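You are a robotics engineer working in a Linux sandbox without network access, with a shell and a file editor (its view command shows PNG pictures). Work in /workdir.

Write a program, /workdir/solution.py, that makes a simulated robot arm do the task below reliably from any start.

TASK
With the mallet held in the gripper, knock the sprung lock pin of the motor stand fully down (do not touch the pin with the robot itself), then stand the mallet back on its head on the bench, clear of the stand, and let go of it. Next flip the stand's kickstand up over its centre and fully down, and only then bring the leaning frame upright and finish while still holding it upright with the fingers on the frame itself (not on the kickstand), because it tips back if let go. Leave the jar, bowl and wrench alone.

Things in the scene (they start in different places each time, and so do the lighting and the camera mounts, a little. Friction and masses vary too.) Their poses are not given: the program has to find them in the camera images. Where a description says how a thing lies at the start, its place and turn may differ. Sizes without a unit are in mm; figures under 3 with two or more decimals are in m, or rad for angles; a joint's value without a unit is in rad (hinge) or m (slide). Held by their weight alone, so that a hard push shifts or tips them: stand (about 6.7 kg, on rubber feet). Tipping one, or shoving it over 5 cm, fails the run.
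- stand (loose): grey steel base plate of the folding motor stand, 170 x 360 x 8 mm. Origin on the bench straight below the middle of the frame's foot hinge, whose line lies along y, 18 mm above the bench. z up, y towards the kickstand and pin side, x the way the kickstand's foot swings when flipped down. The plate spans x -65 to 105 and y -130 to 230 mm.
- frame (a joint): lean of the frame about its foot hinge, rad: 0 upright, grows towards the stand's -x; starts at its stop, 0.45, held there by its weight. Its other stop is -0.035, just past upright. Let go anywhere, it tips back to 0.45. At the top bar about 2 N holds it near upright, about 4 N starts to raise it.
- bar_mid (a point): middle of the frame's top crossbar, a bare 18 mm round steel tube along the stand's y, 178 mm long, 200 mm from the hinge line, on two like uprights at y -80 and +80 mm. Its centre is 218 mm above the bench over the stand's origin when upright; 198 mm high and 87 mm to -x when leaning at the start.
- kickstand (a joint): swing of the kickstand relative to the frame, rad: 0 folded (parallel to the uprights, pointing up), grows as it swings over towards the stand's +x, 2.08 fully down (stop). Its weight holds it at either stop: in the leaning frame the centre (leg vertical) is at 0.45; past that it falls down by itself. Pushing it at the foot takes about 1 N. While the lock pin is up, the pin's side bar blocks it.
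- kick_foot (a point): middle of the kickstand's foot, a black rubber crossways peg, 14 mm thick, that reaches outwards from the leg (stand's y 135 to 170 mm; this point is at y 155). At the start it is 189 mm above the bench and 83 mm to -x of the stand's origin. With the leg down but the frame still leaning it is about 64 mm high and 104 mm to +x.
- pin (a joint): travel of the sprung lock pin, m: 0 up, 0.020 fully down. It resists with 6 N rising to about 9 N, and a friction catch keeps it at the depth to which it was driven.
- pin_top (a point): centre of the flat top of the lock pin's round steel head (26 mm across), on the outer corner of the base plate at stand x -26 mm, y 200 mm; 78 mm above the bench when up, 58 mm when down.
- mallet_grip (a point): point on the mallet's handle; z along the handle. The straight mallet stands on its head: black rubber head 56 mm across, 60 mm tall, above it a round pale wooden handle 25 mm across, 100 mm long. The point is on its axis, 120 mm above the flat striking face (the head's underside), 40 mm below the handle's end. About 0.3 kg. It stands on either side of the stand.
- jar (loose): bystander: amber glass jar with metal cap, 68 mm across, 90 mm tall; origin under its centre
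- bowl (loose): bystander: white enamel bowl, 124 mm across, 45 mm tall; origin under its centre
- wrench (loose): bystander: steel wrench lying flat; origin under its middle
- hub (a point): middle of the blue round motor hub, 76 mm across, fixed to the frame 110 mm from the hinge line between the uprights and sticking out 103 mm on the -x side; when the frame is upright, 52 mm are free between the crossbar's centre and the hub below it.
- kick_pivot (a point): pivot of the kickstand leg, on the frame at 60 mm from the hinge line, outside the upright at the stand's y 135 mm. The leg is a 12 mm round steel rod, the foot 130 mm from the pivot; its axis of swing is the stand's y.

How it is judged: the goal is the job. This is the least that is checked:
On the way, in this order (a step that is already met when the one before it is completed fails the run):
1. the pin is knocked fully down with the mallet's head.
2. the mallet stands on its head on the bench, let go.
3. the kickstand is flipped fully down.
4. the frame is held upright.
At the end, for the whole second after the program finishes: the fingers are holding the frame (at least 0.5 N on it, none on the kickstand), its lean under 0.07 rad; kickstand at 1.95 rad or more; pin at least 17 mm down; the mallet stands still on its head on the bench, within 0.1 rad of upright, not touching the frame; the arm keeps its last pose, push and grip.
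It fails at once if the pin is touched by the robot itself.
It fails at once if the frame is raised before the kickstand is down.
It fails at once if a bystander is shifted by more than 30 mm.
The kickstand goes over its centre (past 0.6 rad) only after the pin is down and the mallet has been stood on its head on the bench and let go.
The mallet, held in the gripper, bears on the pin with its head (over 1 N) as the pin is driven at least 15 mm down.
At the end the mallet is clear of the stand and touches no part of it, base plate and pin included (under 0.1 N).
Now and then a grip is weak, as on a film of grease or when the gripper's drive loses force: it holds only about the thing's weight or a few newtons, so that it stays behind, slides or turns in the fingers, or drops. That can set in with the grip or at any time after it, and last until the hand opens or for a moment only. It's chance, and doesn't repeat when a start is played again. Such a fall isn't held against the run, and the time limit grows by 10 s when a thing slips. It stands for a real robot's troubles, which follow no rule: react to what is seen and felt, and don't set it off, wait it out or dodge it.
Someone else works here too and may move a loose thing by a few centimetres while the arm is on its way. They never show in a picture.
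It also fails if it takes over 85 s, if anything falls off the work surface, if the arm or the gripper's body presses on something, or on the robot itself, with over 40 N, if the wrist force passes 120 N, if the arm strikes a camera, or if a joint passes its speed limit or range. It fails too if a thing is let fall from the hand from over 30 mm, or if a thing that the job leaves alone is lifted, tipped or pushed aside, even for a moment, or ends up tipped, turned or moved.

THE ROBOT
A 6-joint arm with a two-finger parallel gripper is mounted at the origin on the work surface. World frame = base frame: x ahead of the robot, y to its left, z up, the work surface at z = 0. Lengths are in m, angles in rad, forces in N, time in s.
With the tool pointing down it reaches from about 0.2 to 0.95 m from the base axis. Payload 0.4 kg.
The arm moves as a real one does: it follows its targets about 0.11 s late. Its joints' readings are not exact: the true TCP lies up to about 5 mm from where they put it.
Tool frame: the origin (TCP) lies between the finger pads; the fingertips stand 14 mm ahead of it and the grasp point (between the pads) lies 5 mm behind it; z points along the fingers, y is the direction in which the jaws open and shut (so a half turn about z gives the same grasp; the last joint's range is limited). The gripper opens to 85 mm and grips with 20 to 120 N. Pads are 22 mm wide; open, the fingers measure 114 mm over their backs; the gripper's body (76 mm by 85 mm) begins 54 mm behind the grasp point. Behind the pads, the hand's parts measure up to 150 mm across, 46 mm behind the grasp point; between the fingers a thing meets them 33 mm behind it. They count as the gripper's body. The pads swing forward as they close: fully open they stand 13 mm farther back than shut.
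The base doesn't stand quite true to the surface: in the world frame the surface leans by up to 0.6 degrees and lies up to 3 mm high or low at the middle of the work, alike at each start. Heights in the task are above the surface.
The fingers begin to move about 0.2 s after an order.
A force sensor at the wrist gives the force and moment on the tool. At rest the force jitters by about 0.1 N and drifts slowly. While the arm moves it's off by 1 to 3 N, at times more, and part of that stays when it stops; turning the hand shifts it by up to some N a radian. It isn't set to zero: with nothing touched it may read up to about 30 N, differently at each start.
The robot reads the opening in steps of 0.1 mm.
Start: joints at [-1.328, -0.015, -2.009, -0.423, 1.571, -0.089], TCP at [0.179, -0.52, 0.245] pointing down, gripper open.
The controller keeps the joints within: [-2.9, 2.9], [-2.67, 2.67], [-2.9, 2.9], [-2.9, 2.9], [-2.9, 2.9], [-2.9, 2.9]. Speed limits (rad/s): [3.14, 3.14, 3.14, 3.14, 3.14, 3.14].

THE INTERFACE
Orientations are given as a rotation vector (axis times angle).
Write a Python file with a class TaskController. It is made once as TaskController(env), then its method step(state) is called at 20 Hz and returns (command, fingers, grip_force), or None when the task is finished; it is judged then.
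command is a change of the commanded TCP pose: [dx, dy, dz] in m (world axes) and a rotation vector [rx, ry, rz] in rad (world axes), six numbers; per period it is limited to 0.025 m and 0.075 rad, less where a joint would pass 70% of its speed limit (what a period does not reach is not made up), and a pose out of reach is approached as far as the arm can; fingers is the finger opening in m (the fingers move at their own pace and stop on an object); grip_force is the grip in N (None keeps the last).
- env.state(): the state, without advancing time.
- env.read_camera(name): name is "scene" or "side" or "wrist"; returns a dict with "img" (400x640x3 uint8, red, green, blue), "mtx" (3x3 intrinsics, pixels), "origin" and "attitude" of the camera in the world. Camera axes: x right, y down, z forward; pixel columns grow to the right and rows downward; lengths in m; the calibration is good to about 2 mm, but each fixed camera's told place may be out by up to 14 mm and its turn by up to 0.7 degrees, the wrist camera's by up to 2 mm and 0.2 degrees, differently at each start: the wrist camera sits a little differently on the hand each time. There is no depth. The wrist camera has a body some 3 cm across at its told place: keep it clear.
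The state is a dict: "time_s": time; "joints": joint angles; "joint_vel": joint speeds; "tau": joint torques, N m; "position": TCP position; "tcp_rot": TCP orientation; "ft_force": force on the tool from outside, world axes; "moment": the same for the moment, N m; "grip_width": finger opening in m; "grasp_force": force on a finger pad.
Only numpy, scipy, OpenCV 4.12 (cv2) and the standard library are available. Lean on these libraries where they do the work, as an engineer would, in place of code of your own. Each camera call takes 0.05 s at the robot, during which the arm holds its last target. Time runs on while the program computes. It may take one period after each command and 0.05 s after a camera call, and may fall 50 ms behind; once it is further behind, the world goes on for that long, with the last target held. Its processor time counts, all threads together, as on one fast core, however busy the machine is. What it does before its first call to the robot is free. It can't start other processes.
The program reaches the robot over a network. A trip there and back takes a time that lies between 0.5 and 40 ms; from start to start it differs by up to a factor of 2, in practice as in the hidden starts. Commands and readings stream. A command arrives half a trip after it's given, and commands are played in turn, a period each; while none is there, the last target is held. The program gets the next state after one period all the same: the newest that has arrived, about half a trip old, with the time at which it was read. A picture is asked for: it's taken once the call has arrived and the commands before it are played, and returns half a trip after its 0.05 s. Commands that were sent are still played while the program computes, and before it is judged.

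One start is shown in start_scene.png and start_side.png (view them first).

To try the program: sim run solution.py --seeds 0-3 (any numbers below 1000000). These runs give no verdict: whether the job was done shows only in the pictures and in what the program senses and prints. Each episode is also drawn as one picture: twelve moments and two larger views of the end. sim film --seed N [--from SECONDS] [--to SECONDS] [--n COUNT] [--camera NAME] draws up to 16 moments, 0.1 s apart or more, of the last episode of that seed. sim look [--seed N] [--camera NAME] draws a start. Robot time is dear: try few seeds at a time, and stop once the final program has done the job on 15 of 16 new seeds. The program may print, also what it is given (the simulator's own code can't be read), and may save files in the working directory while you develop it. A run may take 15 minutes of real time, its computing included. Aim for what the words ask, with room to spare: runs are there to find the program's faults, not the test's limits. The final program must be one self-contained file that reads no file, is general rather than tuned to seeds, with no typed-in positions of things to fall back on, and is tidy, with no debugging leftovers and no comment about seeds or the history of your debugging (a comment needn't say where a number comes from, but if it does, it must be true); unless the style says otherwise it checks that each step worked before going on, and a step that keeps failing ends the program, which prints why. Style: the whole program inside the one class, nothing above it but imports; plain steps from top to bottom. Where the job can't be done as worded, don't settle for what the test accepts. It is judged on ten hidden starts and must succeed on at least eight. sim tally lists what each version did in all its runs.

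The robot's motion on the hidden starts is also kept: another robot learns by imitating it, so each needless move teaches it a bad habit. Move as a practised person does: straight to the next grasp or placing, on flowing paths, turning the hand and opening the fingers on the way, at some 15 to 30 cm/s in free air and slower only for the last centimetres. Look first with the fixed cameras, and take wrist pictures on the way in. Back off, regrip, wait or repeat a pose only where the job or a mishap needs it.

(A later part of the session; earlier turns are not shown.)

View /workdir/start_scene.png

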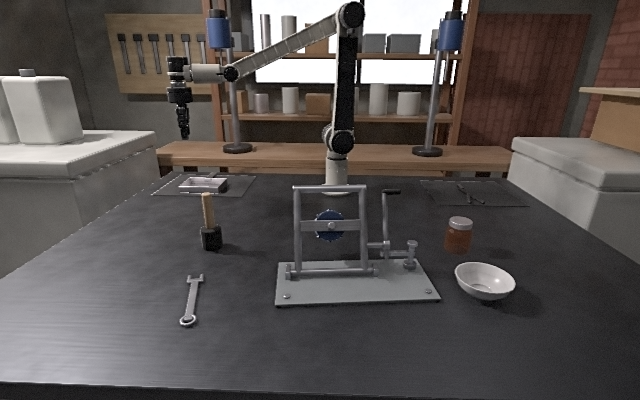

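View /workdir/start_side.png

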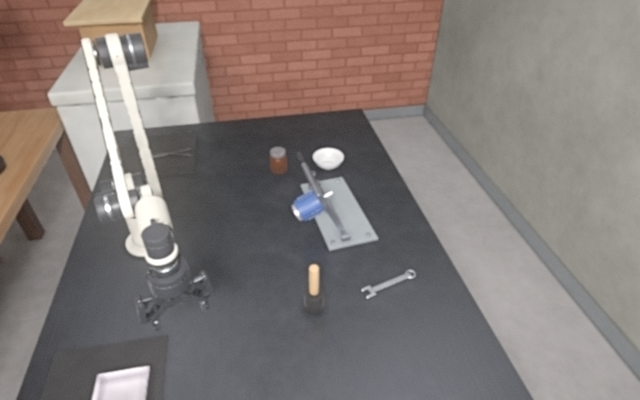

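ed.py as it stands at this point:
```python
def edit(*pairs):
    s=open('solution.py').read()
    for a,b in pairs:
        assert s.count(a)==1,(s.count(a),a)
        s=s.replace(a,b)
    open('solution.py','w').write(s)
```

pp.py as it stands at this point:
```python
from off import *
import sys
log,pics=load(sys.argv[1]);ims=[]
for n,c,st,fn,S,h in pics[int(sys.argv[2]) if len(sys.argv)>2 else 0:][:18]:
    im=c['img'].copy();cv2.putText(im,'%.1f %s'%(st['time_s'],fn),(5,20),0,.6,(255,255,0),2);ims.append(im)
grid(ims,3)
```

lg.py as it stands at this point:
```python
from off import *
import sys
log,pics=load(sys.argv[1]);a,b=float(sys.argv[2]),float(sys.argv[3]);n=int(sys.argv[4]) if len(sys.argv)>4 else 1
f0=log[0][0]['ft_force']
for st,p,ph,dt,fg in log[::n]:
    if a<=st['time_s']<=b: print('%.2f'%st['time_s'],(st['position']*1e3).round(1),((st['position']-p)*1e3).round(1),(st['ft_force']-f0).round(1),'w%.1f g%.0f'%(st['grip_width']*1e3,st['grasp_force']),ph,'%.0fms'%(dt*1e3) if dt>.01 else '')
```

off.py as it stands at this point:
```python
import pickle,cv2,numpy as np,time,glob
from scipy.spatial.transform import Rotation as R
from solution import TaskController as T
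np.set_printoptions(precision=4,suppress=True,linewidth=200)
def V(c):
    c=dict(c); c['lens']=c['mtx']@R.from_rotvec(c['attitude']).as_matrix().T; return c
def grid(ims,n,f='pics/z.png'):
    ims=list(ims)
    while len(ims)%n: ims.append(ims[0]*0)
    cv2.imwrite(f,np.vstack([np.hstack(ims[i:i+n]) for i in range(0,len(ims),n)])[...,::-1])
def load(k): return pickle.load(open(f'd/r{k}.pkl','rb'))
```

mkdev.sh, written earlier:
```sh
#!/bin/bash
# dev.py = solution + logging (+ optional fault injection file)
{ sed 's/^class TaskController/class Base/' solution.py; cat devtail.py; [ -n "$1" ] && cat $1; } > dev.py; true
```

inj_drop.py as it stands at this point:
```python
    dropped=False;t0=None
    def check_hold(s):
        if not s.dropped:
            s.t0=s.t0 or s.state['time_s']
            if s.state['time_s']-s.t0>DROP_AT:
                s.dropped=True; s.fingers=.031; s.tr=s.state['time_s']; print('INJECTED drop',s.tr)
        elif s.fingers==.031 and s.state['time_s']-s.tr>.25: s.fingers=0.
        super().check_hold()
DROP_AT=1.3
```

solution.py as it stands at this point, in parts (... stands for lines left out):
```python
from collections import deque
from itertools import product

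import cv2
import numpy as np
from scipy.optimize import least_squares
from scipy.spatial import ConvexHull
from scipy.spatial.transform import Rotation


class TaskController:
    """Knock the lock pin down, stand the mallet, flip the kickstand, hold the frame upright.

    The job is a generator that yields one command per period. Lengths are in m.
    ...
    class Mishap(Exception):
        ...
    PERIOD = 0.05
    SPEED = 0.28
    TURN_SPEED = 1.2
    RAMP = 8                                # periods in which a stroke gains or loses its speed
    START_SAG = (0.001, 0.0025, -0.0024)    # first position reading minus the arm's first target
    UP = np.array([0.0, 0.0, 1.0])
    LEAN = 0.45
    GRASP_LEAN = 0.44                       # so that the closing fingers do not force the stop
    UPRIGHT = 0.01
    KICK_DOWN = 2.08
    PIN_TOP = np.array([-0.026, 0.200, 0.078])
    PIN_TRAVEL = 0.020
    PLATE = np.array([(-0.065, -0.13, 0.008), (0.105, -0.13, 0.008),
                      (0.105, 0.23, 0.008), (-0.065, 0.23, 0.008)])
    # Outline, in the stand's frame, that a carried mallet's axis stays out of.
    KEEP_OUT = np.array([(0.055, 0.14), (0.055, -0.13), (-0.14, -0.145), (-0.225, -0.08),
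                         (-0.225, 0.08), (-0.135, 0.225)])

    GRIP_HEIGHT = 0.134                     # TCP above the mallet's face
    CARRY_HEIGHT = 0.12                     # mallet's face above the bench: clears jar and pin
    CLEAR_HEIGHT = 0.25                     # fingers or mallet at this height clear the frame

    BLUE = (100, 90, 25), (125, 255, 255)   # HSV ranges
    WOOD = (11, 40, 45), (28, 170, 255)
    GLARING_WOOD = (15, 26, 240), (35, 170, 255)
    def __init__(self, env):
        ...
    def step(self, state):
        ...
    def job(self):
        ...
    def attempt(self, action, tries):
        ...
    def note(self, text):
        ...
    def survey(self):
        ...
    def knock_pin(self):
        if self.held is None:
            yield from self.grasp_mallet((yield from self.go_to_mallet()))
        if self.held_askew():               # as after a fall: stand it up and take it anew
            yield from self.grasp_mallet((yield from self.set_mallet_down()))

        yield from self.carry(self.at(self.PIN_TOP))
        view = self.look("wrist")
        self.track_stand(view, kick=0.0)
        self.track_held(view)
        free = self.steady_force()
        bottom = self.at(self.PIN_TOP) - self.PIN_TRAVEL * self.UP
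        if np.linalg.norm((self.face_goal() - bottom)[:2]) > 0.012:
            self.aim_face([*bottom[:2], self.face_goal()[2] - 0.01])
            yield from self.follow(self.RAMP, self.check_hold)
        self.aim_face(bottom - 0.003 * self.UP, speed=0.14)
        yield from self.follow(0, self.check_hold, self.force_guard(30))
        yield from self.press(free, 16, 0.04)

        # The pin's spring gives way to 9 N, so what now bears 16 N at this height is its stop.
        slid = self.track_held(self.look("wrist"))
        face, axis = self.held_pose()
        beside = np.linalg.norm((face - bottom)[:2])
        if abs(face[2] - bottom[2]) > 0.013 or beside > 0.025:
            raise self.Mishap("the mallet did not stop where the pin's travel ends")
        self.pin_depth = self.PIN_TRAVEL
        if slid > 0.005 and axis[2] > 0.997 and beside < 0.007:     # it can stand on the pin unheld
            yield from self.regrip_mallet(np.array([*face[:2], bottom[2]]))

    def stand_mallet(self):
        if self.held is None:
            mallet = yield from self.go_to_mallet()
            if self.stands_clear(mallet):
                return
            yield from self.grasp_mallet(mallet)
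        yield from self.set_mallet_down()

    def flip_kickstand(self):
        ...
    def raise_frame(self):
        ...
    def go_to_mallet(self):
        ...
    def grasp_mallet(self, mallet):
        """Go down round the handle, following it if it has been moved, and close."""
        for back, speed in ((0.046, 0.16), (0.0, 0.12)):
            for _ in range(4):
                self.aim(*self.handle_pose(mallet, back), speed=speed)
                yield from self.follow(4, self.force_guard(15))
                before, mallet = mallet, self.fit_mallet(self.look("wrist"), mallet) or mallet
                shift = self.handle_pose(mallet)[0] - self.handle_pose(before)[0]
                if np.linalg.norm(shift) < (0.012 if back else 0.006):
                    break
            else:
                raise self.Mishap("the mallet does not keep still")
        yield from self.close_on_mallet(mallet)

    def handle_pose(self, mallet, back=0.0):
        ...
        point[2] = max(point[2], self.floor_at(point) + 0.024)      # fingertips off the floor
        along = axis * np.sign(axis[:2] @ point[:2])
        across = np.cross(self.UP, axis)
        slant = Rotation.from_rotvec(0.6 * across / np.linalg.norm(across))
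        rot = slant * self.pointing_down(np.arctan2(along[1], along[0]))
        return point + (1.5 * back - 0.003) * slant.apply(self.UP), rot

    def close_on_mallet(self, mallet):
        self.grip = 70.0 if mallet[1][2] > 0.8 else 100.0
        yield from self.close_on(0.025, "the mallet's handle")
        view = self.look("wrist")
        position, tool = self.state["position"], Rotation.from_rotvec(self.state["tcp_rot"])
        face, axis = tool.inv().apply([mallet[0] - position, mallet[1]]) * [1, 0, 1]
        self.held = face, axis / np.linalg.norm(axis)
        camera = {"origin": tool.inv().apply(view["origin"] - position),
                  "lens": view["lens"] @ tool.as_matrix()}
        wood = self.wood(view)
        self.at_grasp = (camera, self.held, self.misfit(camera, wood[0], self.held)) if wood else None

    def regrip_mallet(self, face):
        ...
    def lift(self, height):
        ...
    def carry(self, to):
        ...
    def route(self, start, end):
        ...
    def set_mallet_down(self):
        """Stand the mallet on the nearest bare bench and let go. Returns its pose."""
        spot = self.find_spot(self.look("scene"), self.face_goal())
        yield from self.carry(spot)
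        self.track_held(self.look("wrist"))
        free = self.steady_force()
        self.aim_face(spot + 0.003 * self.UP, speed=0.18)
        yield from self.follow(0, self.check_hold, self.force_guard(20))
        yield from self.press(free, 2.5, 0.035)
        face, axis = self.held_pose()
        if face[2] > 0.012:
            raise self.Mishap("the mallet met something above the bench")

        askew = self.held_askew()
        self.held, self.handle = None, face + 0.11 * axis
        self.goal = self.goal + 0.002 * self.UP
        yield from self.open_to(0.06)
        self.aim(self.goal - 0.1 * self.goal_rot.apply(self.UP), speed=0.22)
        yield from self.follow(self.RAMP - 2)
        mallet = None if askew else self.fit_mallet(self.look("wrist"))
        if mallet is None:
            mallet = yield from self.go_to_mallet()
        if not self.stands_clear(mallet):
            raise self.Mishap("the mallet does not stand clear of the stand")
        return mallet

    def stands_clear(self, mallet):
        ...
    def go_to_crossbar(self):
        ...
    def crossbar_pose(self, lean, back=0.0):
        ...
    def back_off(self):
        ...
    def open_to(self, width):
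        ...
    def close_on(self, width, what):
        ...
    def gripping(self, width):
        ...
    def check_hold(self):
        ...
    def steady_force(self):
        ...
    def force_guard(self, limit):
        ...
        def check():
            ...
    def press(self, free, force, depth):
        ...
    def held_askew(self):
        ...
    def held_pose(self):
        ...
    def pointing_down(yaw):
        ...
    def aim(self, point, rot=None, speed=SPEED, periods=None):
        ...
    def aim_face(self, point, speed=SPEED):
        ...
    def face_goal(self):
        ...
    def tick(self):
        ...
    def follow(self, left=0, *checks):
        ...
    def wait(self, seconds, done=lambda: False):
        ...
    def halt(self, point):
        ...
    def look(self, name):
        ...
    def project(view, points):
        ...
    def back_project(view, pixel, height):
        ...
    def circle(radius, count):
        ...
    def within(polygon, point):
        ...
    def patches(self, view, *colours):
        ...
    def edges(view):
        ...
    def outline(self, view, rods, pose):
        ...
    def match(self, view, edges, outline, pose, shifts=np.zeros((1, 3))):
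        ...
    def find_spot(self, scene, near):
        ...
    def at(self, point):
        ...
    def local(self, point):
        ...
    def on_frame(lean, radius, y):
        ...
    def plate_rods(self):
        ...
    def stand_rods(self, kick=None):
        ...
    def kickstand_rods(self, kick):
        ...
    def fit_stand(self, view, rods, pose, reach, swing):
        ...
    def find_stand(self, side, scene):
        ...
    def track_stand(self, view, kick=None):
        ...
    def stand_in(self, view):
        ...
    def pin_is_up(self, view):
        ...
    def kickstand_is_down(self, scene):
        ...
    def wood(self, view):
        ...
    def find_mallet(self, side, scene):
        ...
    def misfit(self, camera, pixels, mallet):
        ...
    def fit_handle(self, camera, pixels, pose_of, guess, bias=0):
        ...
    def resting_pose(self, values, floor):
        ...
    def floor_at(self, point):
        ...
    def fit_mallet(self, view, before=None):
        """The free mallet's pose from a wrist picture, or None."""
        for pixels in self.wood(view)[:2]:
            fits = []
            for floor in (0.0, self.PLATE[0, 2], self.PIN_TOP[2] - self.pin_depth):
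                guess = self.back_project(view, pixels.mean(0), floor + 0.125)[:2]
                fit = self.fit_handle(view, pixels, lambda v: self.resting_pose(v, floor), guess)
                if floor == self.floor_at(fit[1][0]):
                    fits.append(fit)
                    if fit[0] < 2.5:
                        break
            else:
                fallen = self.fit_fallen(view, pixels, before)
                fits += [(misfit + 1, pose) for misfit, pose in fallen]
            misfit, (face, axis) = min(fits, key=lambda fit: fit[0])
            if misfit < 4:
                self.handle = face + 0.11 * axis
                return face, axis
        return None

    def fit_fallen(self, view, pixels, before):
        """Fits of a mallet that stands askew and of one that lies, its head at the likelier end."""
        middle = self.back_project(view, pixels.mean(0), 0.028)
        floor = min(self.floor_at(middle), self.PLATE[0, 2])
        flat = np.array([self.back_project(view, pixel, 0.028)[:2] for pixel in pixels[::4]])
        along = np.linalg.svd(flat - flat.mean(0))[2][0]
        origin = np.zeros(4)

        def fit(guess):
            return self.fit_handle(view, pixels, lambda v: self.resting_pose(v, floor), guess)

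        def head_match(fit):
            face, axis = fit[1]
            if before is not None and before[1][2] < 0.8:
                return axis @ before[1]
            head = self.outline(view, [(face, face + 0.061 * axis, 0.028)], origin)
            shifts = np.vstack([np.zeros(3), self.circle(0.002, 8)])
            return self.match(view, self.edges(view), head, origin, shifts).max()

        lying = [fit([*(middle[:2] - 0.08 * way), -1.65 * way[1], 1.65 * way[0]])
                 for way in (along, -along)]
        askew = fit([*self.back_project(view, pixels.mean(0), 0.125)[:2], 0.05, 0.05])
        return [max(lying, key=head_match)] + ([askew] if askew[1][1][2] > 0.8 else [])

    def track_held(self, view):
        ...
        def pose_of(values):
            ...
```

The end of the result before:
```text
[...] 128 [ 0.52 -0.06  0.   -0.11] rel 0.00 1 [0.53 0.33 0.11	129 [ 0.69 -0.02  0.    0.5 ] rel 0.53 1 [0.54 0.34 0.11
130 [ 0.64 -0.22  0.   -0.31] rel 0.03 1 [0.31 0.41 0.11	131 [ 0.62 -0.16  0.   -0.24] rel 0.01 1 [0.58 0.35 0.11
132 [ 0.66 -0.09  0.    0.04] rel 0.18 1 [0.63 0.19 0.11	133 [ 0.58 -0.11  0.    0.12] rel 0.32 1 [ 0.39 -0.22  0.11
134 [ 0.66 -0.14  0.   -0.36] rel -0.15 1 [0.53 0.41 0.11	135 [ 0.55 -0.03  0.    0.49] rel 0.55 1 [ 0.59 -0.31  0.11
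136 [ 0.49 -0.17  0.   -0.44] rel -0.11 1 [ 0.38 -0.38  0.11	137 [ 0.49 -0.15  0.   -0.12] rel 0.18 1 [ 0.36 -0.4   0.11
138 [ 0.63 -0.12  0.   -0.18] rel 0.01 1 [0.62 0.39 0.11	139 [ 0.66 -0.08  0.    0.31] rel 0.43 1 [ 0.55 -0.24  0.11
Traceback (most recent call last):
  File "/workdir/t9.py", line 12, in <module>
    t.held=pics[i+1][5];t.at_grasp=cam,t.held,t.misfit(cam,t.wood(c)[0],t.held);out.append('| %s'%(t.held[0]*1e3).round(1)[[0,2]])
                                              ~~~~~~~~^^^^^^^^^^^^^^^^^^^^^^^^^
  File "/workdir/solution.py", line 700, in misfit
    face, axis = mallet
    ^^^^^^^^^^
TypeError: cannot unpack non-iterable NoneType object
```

```bash
cd /workdir; python3 - <<'E'
from ed import edit
edit(("abs(face[2] - bottom[2]) > 0.013","abs(face[2] - bottom[2]) > 0.015"),("if face[2] > 0.012:","if face[2] > 0.018:"))
E
cat > inj_drop.py <<'E'
    dropped=False;t0=None;faked=False
    def check_hold(s):
        if not s.dropped and s.faked==2 and 'carry' in s.ph:
            s.t0=s.t0 or s.state['time_s']
            if s.state['time_s']-s.t0>[.5,.9,1.2][int(s.pics[0][1]['origin'][0]*1e5)%3]:
                s.dropped=True; s.fingers=.031; s.tr=s.state['time_s']; print('INJECTED drop',s.tr)
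        elif s.fingers==.031 and s.state['time_s']-s.tr>.25: s.fingers=0.
        super().check_hold()
    def regrip_mallet(s,f):
        s.faked=1
        yield from super().regrip_mallet(f)
        s.faked=2
    _step=step
    def step(s,st):
        s.ph=s.phase()
        if not s.faked and 'lift' in s.ph: st=dict(st,grasp_force=40.)
        return s._step(st)
E
./mkdev.sh inj_drop.py; sim run dev.py --seeds 100,101,110
```

```text
seed 100: stopped at 17.24 s: the arm or the gripper's body pressed on something with over 40 N (arm upper on frame_c0) (17.24 s, 0.1 s of it while the program computed)
  peaks (forces smoothed over 0.04 s; joint_speed as a share of its limit): {'wrist_N': 5.36, 'joint_speed': 0.68}
  printed:
      mallet 1.4 (array([-0.131, -0.294,  0.   ]), array([0., 0., 1.]))
      mallet 2.0 (array([-0.131, -0.296,  0.   ]), array([0., 0., 1.]))
      mallet 2.7 (array([-0.13 , -0.296,  0.   ]), array([0., 0., 1.]))
    4.3 s: the mallet slides in the fingers; gripping it anew.
    INJECTED drop 6.6583
    7.3 s: the mallet slipped out of the fingers; trying again.
      mallet 9.8 (array([ 0.042, -0.291,  0.032]), array([-1.  , -0.02, -0.06]))
      mallet 11.4 (array([ 0.043, -0.29 ,  0.041]), array([-0.97,  0.  , -0.23]))
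      mallet 12.2 (array([ 0.043, -0.288,  0.039]), array([-0.98, -0.02, -0.2 ]))
seed 101: ran (33.47 s, 0.1 s of it while the program computed)
  peaks (forces smoothed over 0.04 s; joint_speed as a share of its limit): {'wrist_N': 18.86, 'joint_speed': 0.49}
  printed:
      mallet 1.5 (array([-0.209, -0.168,  0.   ]), array([0., 0., 1.]))
      mallet 2.2 (array([-0.206, -0.168,  0.   ]), array([0., 0., 1.]))
      mallet 2.8 (array([-0.211, -0.169,  0.001]), array([0.04, 0.01, 1.  ]))
    4.5 s: the mallet slides in the fingers; gripping it anew.
    INJECTED drop 6.4333
    7.1 s: the mallet slipped out of the fingers; trying again.
      mallet 8.8 (array([-0.226,  0.068,  0.032]), array([-0.13,  0.99, -0.07]))
      mallet 10.4 (array([-0.224,  0.069,  0.039]), array([-0.13,  0.97, -0.19]))
      mallet 11.2 (array([-0.223,  0.069,  0.036]), array([-0.14,  0.98, -0.14]))
      mallet 18.4 (array([-0.132,  0.308,  0.   ]), array([0., 0., 1.]))
      mallet 19.0 (array([-0.132,  0.308,  0.   ]), array([0., 0., 1.]))
      mallet 19.6 (array([-0.131,  0.308,  0.   ]), array([0., 0., 1.]))
      track 7.8 mm
      mallet 25.9 (array([0.085, 0.33 , 0.   ]), array([0., 0., 1.]))
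      track 1.7 mm
      track 2.4 mm
    Done: pin down, mallet standing, kickstand down, frame held upright.
    LOG 35613
seed 110: ran (21.9 s, 0.09 s of it while the program computed)
  peaks (forces smoothed over 0.04 s; joint_speed as a share of its limit): {'wrist_N': 70.18, 'joint_speed': 0.53}
  printed:
      mallet 3.7 (array([-0.217,  0.445,  0.   ]), array([0., 0., 1.]))
      mallet 4.3 (array([-0.216,  0.445,  0.   ]), array([0., 0., 1.]))
      mallet 5.0 (array([-0.216,  0.445,  0.   ]), array([0., 0., 1.]))
    6.6 s: the mallet slides in the fingers; gripping it anew.
    INJECTED drop 8.6167
      track 15.5 mm
    9.3 s: the mallet slipped out of the fingers; trying again.
      mallet 10.7 (array([-0.083,  0.224,  0.048]), array([-0.63, -0.68, -0.36]))
    12.4 s: the hand met an unexpected force; trying again.
      mallet 14.4 (array([-0.108,  0.175,  0.064]), array([-0.34, -0.56, -0.75]))
    15.3 s: the hand met an unexpected force; trying again.
      mallet 16.9 (array([-0.11 ,  0.165,  0.012]), array([-0.08, -0.41,  0.91]))
    17.8 s: the hand met an unexpected force; trying again.
      mallet 19.1 (array([-0.109,  0.101,  0.008]), array([ 0.28, -0.03,  0.96]))
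      mallet 20.0 (array([-0.075,  0.194,  0.065]), array([-0.56, -0.09, -0.83]))
    Stopped: knock_pin failed 5 times; last, the hand met an unexpected force.
    LOG 34158
seed 100 drawn, picture: /workdir/pics/film_30_100.png
seed 101 drawn, picture: /workdir/pics/film_30_101.png
seed 110 drawn, picture: /workdir/pics/film_30_110.png
3 run
```

View /workdir/pics/film_30_100.png

```bash
cd /workdir; python3 pp.py 34158 7; python3 lg.py 35613 3.6 6 2
```

View /workdir/pics/z.png

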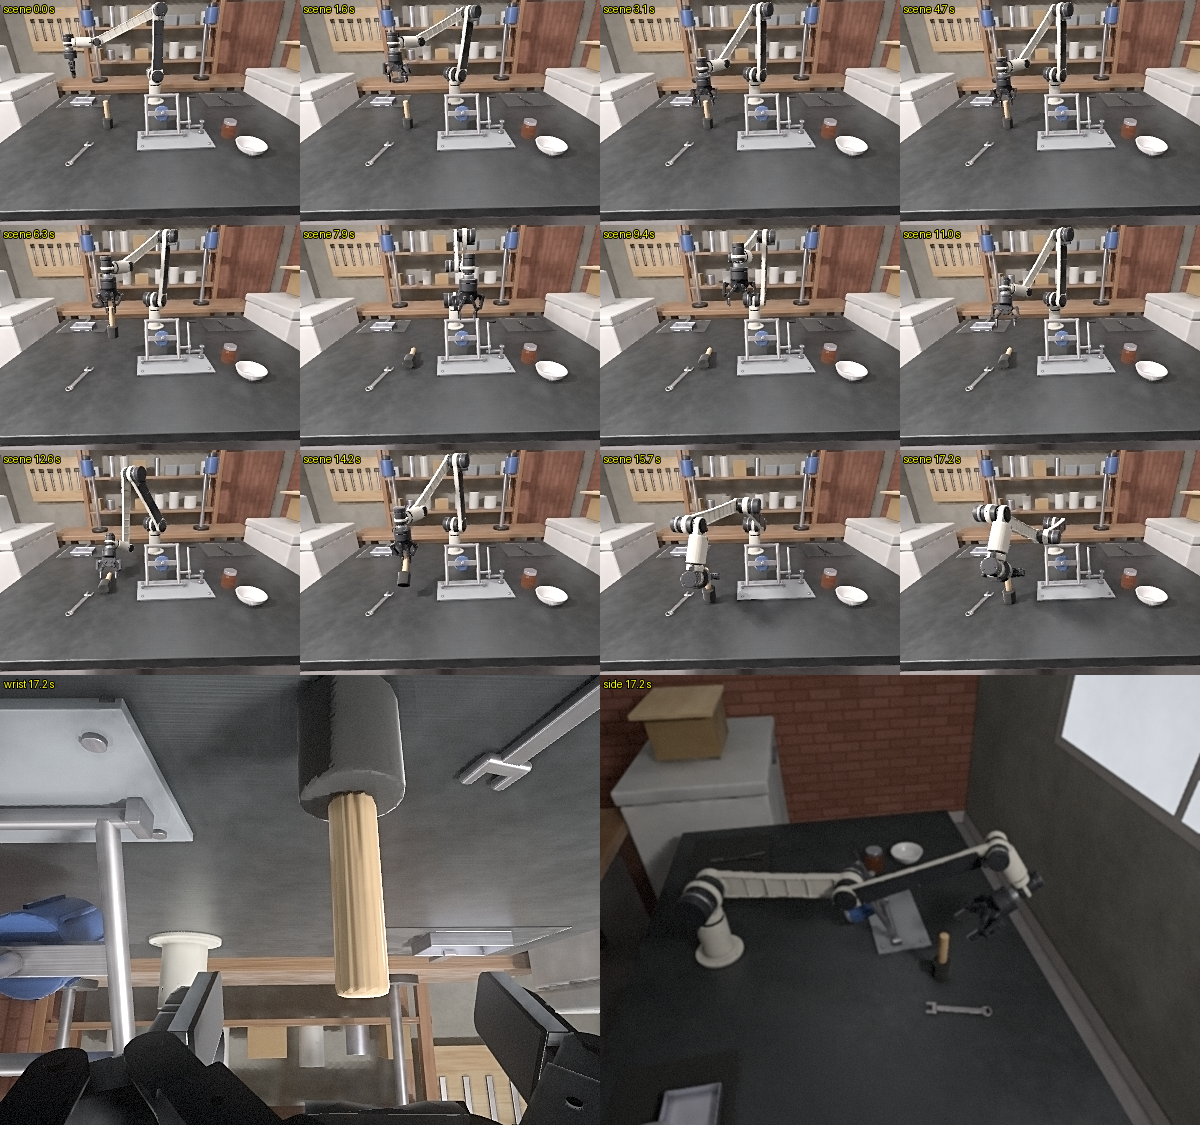

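```text
3.72 [ 482.9 -321.2  134.7] [ 0.5 -0.2 -5. ] [-0.6  0.1  3.3] w23.1 g40 knock_pin/carry/lift/wait 
3.82 [ 482.1 -320.7  134.8] [ -0.4   0.3 -21. ] [ 0.8 -1.3 -0.1] w23.1 g40 knock_pin/carry/lift/wait 
3.92 [ 478.8 -318.4  138.9] [ -3.7   2.5 -41.5] [-0.5  0.2 -3.9] w23.1 g40 knock_pin/carry/lift/wait 
4.02 [ 479.5 -318.7  157.5] [ 0.5 -0.2 11.3] [-2.1  1.  -2. ] w23.1 g40 knock_pin/carry/lift/follow 
4.12 [ 482.  -320.4  161.6] [ 2.  -1.3 18.4] [ 0.4 -0.2  0.1] w23.1 g40 knock_pin/carry/lift/follow 
4.22 [ 479.  -318.1  147.3] [-2.7  2.   9. ] [-1.1  0.3 -3.9] w23.1 g40 knock_pin/carry/lift/follow 
4.32 [ 480.7 -319.3  142.2] [-2.1  1.5  6.9] [-0.3 -0.2 -1.8] w23.1 g40 knock_pin/carry/lift/follow 
4.42 [ 481.7 -320.1  137.6] [-1.3  0.8  2.9] [-0.2 -0.3 -2.6] w23.1 g40 knock_pin/carry/lift/follow 
4.52 [ 482.3 -320.5  135.2] [-0.7  0.4  0.5] [-0.7  0.2 -2.9] w23.1 g69 knock_pin/carry/lift/regrip_mallet/regrip_mallet/open_to/wait 
4.62 [ 482.6 -320.7  134.8] [-0.4  0.2  0.1] [-0.4  0.1 -1. ] w23.1 g69 knock_pin/carry/lift/regrip_mallet/regrip_mallet/open_to/wait 
4.72 [ 482.6 -320.8  134.8] [-0.3  0.1  0.1] [-0.6  0.1 -0.2] w26.6 g0 knock_pin/carry/lift/regrip_mallet/regrip_mallet/open_to/wait 
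4.82 [ 482.9 -320.8  135. ] [0.  0.1 0.3] [-0.2  0.2  0.2] w41.3 g0 knock_pin/carry/lift/regrip_mallet/regrip_mallet/follow 
4.92 [ 482.9 -320.9  135. ] [1.  0.  0.2] [-0.2 -0.   0.3] w45.0 g0 knock_pin/carry/lift/regrip_mallet/regrip_mallet/follow 
5.02 [ 482.9 -320.9  135.1] [ 3.   0.1 -0. ] [-0.4 -0.   0.3] w45.0 g0 knock_pin/carry/lift/regrip_mallet/regrip_mallet/follow 
5.12 [ 482.7 -321.   135.1] [ 4.4  0.  -0.1] [-0.  -0.2  0.3] w45.0 g0 knock_pin/carry/lift/regrip_mallet/regrip_mallet/close_on_mallet/close_on/wait 
5.22 [ 481.1 -321.   135.3] [ 3.1  0.  -0. ] [-0.3 -0.5 -0.1] w45.0 g0 knock_pin/carry/lift/regrip_mallet/regrip_mallet/close_on_mallet/close_on/wait 
5.32 [ 479.6 -320.9  135.3] [1.6 0.1 0. ] [-0.1 -0.4  0.5] w41.5 g0 knock_pin/carry/lift/regrip_mallet/regrip_mallet/close_on_mallet/close_on/wait 
5.42 [ 478.9 -320.9  135.4] [0.9 0.1 0.1] [ 0.  -0.6  0.4] w26.7 g0 knock_pin/carry/lift/regrip_mallet/regrip_mallet/close_on_mallet/close_on/wait 
5.58 [ 478.6 -321.   135.8] [ 0.6 -0.  -1.4] [ 0.1 -0.8  0.1] w23.0 g68 knock_pin/carry/lift/wait 
5.68 [ 478.1 -320.8  135.8] [  0.1   0.2 -11.8] [ 0.1 -0.3 -2.6] w23.0 g69 knock_pin/carry/lift/wait 
5.78 [ 476.1 -319.4  138.2] [ -1.9   1.6 -30.5] [-0.4 -0.2 -3.5] w23.0 g69 knock_pin/carry/lift/wait 
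5.88 [ 474.9 -318.5  150.4] [ -3.1   2.5 -44.4] [-0.1 -0.4 -3.8] w23.0 g69 knock_pin/carry/lift/follow 
5.98 [ 475.6 -319.   173.2] [ -2.1   0.2 -47.8] [-1.4 -0.3 -3.3] w23.0 g69 knock_pin/carry/follow
```

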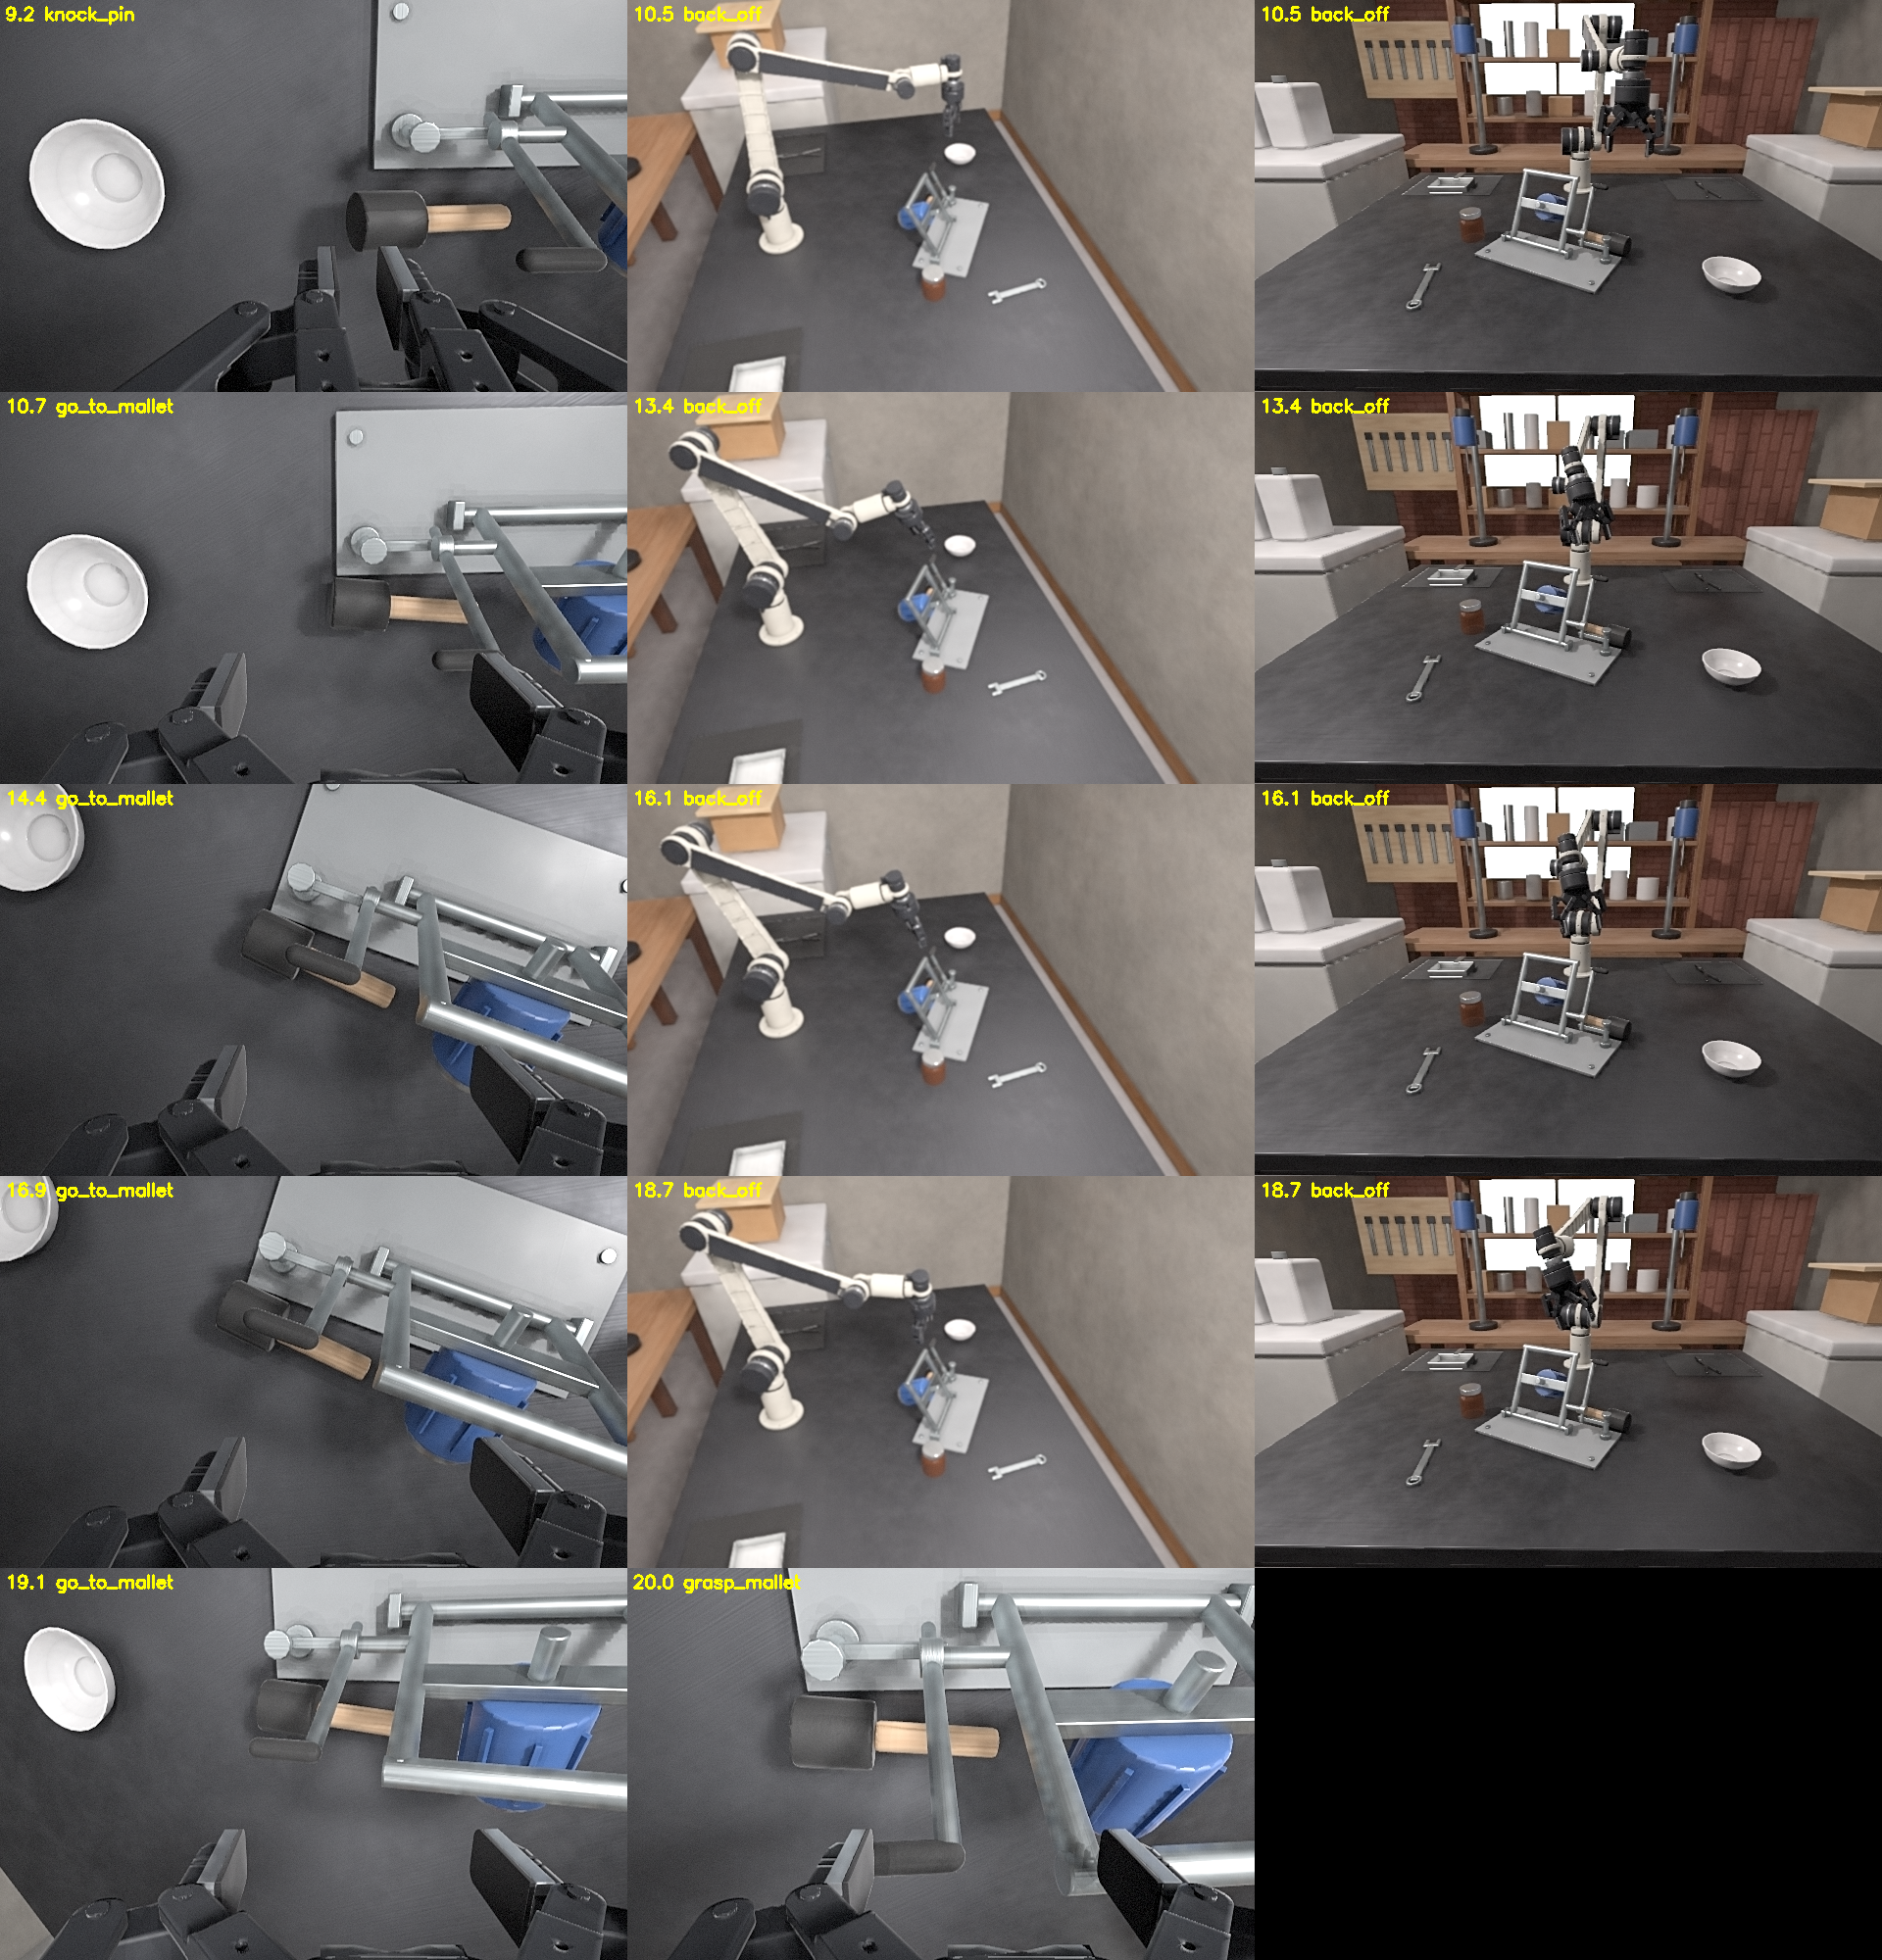

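```bash
cd /workdir; cat > e7.py <<'E'
from ed import edit
edit(
('''        face, axis = self.held
        rot = self.pointing_down(self.stand[3]) * Rotation.align_vectors(-self.UP, axis)[0]
''','''        face, axis = self.held
        yaw = self.stand[3]
        if self.held_askew() and face[0] > 0:       # leaning outwards would overstretch the arm
            yaw += np.copysign(np.pi / 2, self.local(point)[1])
        rot = self.pointing_down(yaw) * Rotation.align_vectors(-self.UP, axis)[0]
'''),
('''            for _ in range(4):
                self.aim(*self.handle_pose(mallet, back), speed=speed)
''','''            for _ in range(4):
                if mallet[1][2] < 0.997 and not self.has_room(*self.handle_pose(mallet)):
                    raise self.Mishap("the fallen mallet is too close to the stand for the hand")
                self.aim(*self.handle_pose(mallet, back), speed=speed)
'''),
('''    def close_on_mallet(self, mallet):
''','''    def has_room(self, point, rot):
        """Whether the open hand can come in to a pose without meeting frame, hub, kickstand or pin."""
        hub = self.on_frame(self.LEAN, 0.11, 0)
        behind = -np.array([np.cos(self.LEAN), 0, np.sin(self.LEAN)])
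        rods = self.stand_rods(kick=0.0)[len(self.PLATE):] + [
            (hub + 0.03 * behind, hub + 0.08 * behind, 0.04),
            (self.PIN_TOP * [1, 1, 0], self.PIN_TOP, 0.016)]
        hand = np.vstack([point + rot.apply(self.HAND[:, :3] - back * self.UP) for back in (0, 0.04, 0.08)])
        return all((cdist(hand, self.at(np.linspace(a, b, 12))).min(axis=1)
                    > np.tile(self.HAND[:, 3], 3) + radius).all() for a, b, radius in rods)

    def close_on_mallet(self, mallet):
'''),
("from scipy.spatial.transform","from scipy.spatial.distance import cdist\nfrom scipy.spatial.transform"),
('''    GRIP_HEIGHT = 0.134''','''    # Fingers, knuckles, body and camera as balls (x, y, z, radius) in the tool frame.
    HAND = np.array([(0, 0.05, -0.01, 0.013), (0, -0.05, -0.01, 0.013), (0, 0.055, -0.05, 0.02),
                     (0, -0.055, -0.05, 0.02), (0, 0, -0.09, 0.043), (0, 0, -0.15, 0.043),
                     (0.069, -0.017, -0.13, 0.02)])

    GRIP_HEIGHT = 0.134'''),
('''        return [max(lying, key=head_match)] + ([askew] if askew[1][1][2] > 0.8 else [])
''','''        return [(misfit, (face, axis)) for misfit, (face, axis) in (max(lying, key=head_match), askew)
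                if abs(axis[2]) < 0.3 or 0.9 < axis[2] < 0.996]
'''),
('''            misfit, (face, axis) = min(fits, key=lambda fit: fit[0])
            if misfit < 4:
                self.handle = face + 0.11 * axis
                return face, axis
''','''            for misfit, (face, axis) in sorted(fits, key=lambda fit: fit[0]):
                if misfit < 4:
                    self.handle = face + 0.11 * axis
                    return face, axis
'''),
)
E
python3 e7.py; cat > t10.py <<'E'
from off import *
t=T(None)
for k in('35613','34415','35924','35200','34158'):
    log,pics=load(k);out=[]
    for n,c,st,fn,S,h in pics:
        if n=='wrist' and fn in('go_to_mallet','grasp_mallet'):
            t.stand=S;m=t.fit_mallet(V(c));out.append('None' if m is None else '%.2f/%d'%(m[1][2],t.has_room(*t.handle_pose(m))))
    print(k,*out)
E
python3 t10.py; ./mkdev.sh inj_drop.py; sim run dev.py --seeds 100; ./mkdev.sh; sim run dev.py --seeds 200-205 | grep -v "track\|mallet [0-9]"
```

```text
35613 1.00/1 1.00/1 1.00/1 -0.07/1 -0.19/1 -0.14/1 1.00/1 1.00/1 1.00/1
34415 1.00/1 -0.21/1 0.00/1 0.00/1 -0.00/1 None 1.00/1 1.00/1 1.00/1
35924 1.00/1 -0.15/1 -0.19/1 -0.17/1 1.00/1 1.00/1 1.00/1
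35200 1.00/1 1.00/1 1.00/1 -0.09/1 -0.00/1 0.00/1 0.00/1 -0.02/1 0.01/1 0.01/1 0.00/1 0.01/1 0.00/1 -0.01/1 -0.00/1 0.00/1 1.00/1 1.00/1 1.00/1
34158 1.00/1 1.00/1 1.00/1 0.95/0 0.96/0 0.91/0 0.96/0 None
seed 100: ran (35.33 s, 0.1 s of it while the program computed)
  peaks (forces smoothed over 0.04 s; joint_speed as a share of its limit): {'wrist_N': 21.98, 'joint_speed': 0.55}
  printed:
      mallet 1.4 (array([-0.131, -0.294,  0.   ]), array([0., 0., 1.]))
      mallet 2.0 (array([-0.131, -0.296,  0.   ]), array([0., 0., 1.]))
      mallet 2.7 (array([-0.13 , -0.296,  0.   ]), array([0., 0., 1.]))
    4.3 s: the mallet slides in the fingers; gripping it anew.
    INJECTED drop 6.6583
    7.3 s: the mallet slipped out of the fingers; trying again.
      mallet 9.8 (array([ 0.042, -0.291,  0.032]), array([-1.  , -0.02, -0.06]))
      mallet 11.4 (array([ 0.043, -0.29 ,  0.041]), array([-0.97,  0.  , -0.23]))
      mallet 12.2 (array([ 0.043, -0.288,  0.039]), array([-0.98, -0.02, -0.2 ]))
      mallet 18.9 (array([ 0.119, -0.215,  0.   ]), array([0., 0., 1.]))
      mallet 19.6 (array([ 0.12 , -0.214,  0.   ]), array([0., 0., 1.]))
      mallet 20.2 (array([ 0.121, -0.214,  0.   ]), array([0., 0., 1.]))
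      track 9.5 mm
      mallet 27.8 (array([-0.062,  0.511,  0.   ]), array([0., 0., 1.]))
      track 8.6 mm
      track 1.5 mm
    Done: pin down, mallet standing, kickstand down, frame held upright.
    LOG 35200
seed 100 drawn, picture: /workdir/pics/film_31_100.png
1 run
seed 200: ran (18.22 s, 0.1 s of it while the program computed)
  peaks (forces smoothed over 0.04 s; joint_speed as a share of its limit): {'wrist_N': 19.14, 'joint_speed': 0.5}
  printed:
    Done: pin down, mallet standing, kickstand down, frame held upright.
    LOG 34986
seed 201: ran (17.96 s, 0.1 s of it while the program computed)
  peaks (forces smoothed over 0.04 s; joint_speed as a share of its limit): {'wrist_N': 20.52, 'joint_speed': 0.44}
  printed:
    Done: pin down, mallet standing, kickstand down, frame held upright.
    LOG 37161
seed 202: ran (18.78 s, 0.09 s of it while the program computed)
  peaks (forces smoothed over 0.04 s; joint_speed as a share of its limit): {'wrist_N': 14.34, 'joint_speed': 0.47}
  printed:
    Done: pin down, mallet standing, kickstand down, frame held upright.
    LOG 37084
seed 203: ran (18.79 s, 0.1 s of it while the program computed)
  peaks (forces smoothed over 0.04 s; joint_speed as a share of its limit): {'wrist_N': 20.74, 'joint_speed': 0.55}; upsets: ['mallet was moved 23 mm at 2.5 s']
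  printed:
    Done: pin down, mallet standing, kickstand down, frame held upright.
    LOG 32987
seed 204: ran (18.65 s, 0.1 s of it while the program computed)
  peaks (forces smoothed over 0.04 s; joint_speed as a share of its limit): {'wrist_N': 18.68, 'joint_speed': 0.55}
  printed:
    Done: pin down, mallet standing, kickstand down, frame held upright.
    LOG 34356
seed 205: ran (19.92 s, 0.08 s of it while the program computed)
  peaks (forces smoothed over 0.04 s; joint_speed as a share of its limit): {'wrist_N': 15.46, 'joint_speed': 0.35}; upsets: ['mallet was moved 21 mm at 2.4 s']
  printed:
    Done: pin down, mallet standing, kickstand down, frame held upright.
    LOG 34735
seed 200 drawn, picture: /workdir/pics/film_37_200.png
seed 201 drawn, picture: /workdir/pics/film_37_201.png
seed 202 drawn, picture: /workdir/pics/film_37_202.png
seed 203 drawn, picture: /workdir/pics/film_37_203.png
seed 204 drawn, picture: /workdir/pics/film_37_204.png
seed 205 drawn, picture: /workdir/pics/film_37_205.png
6 run
```

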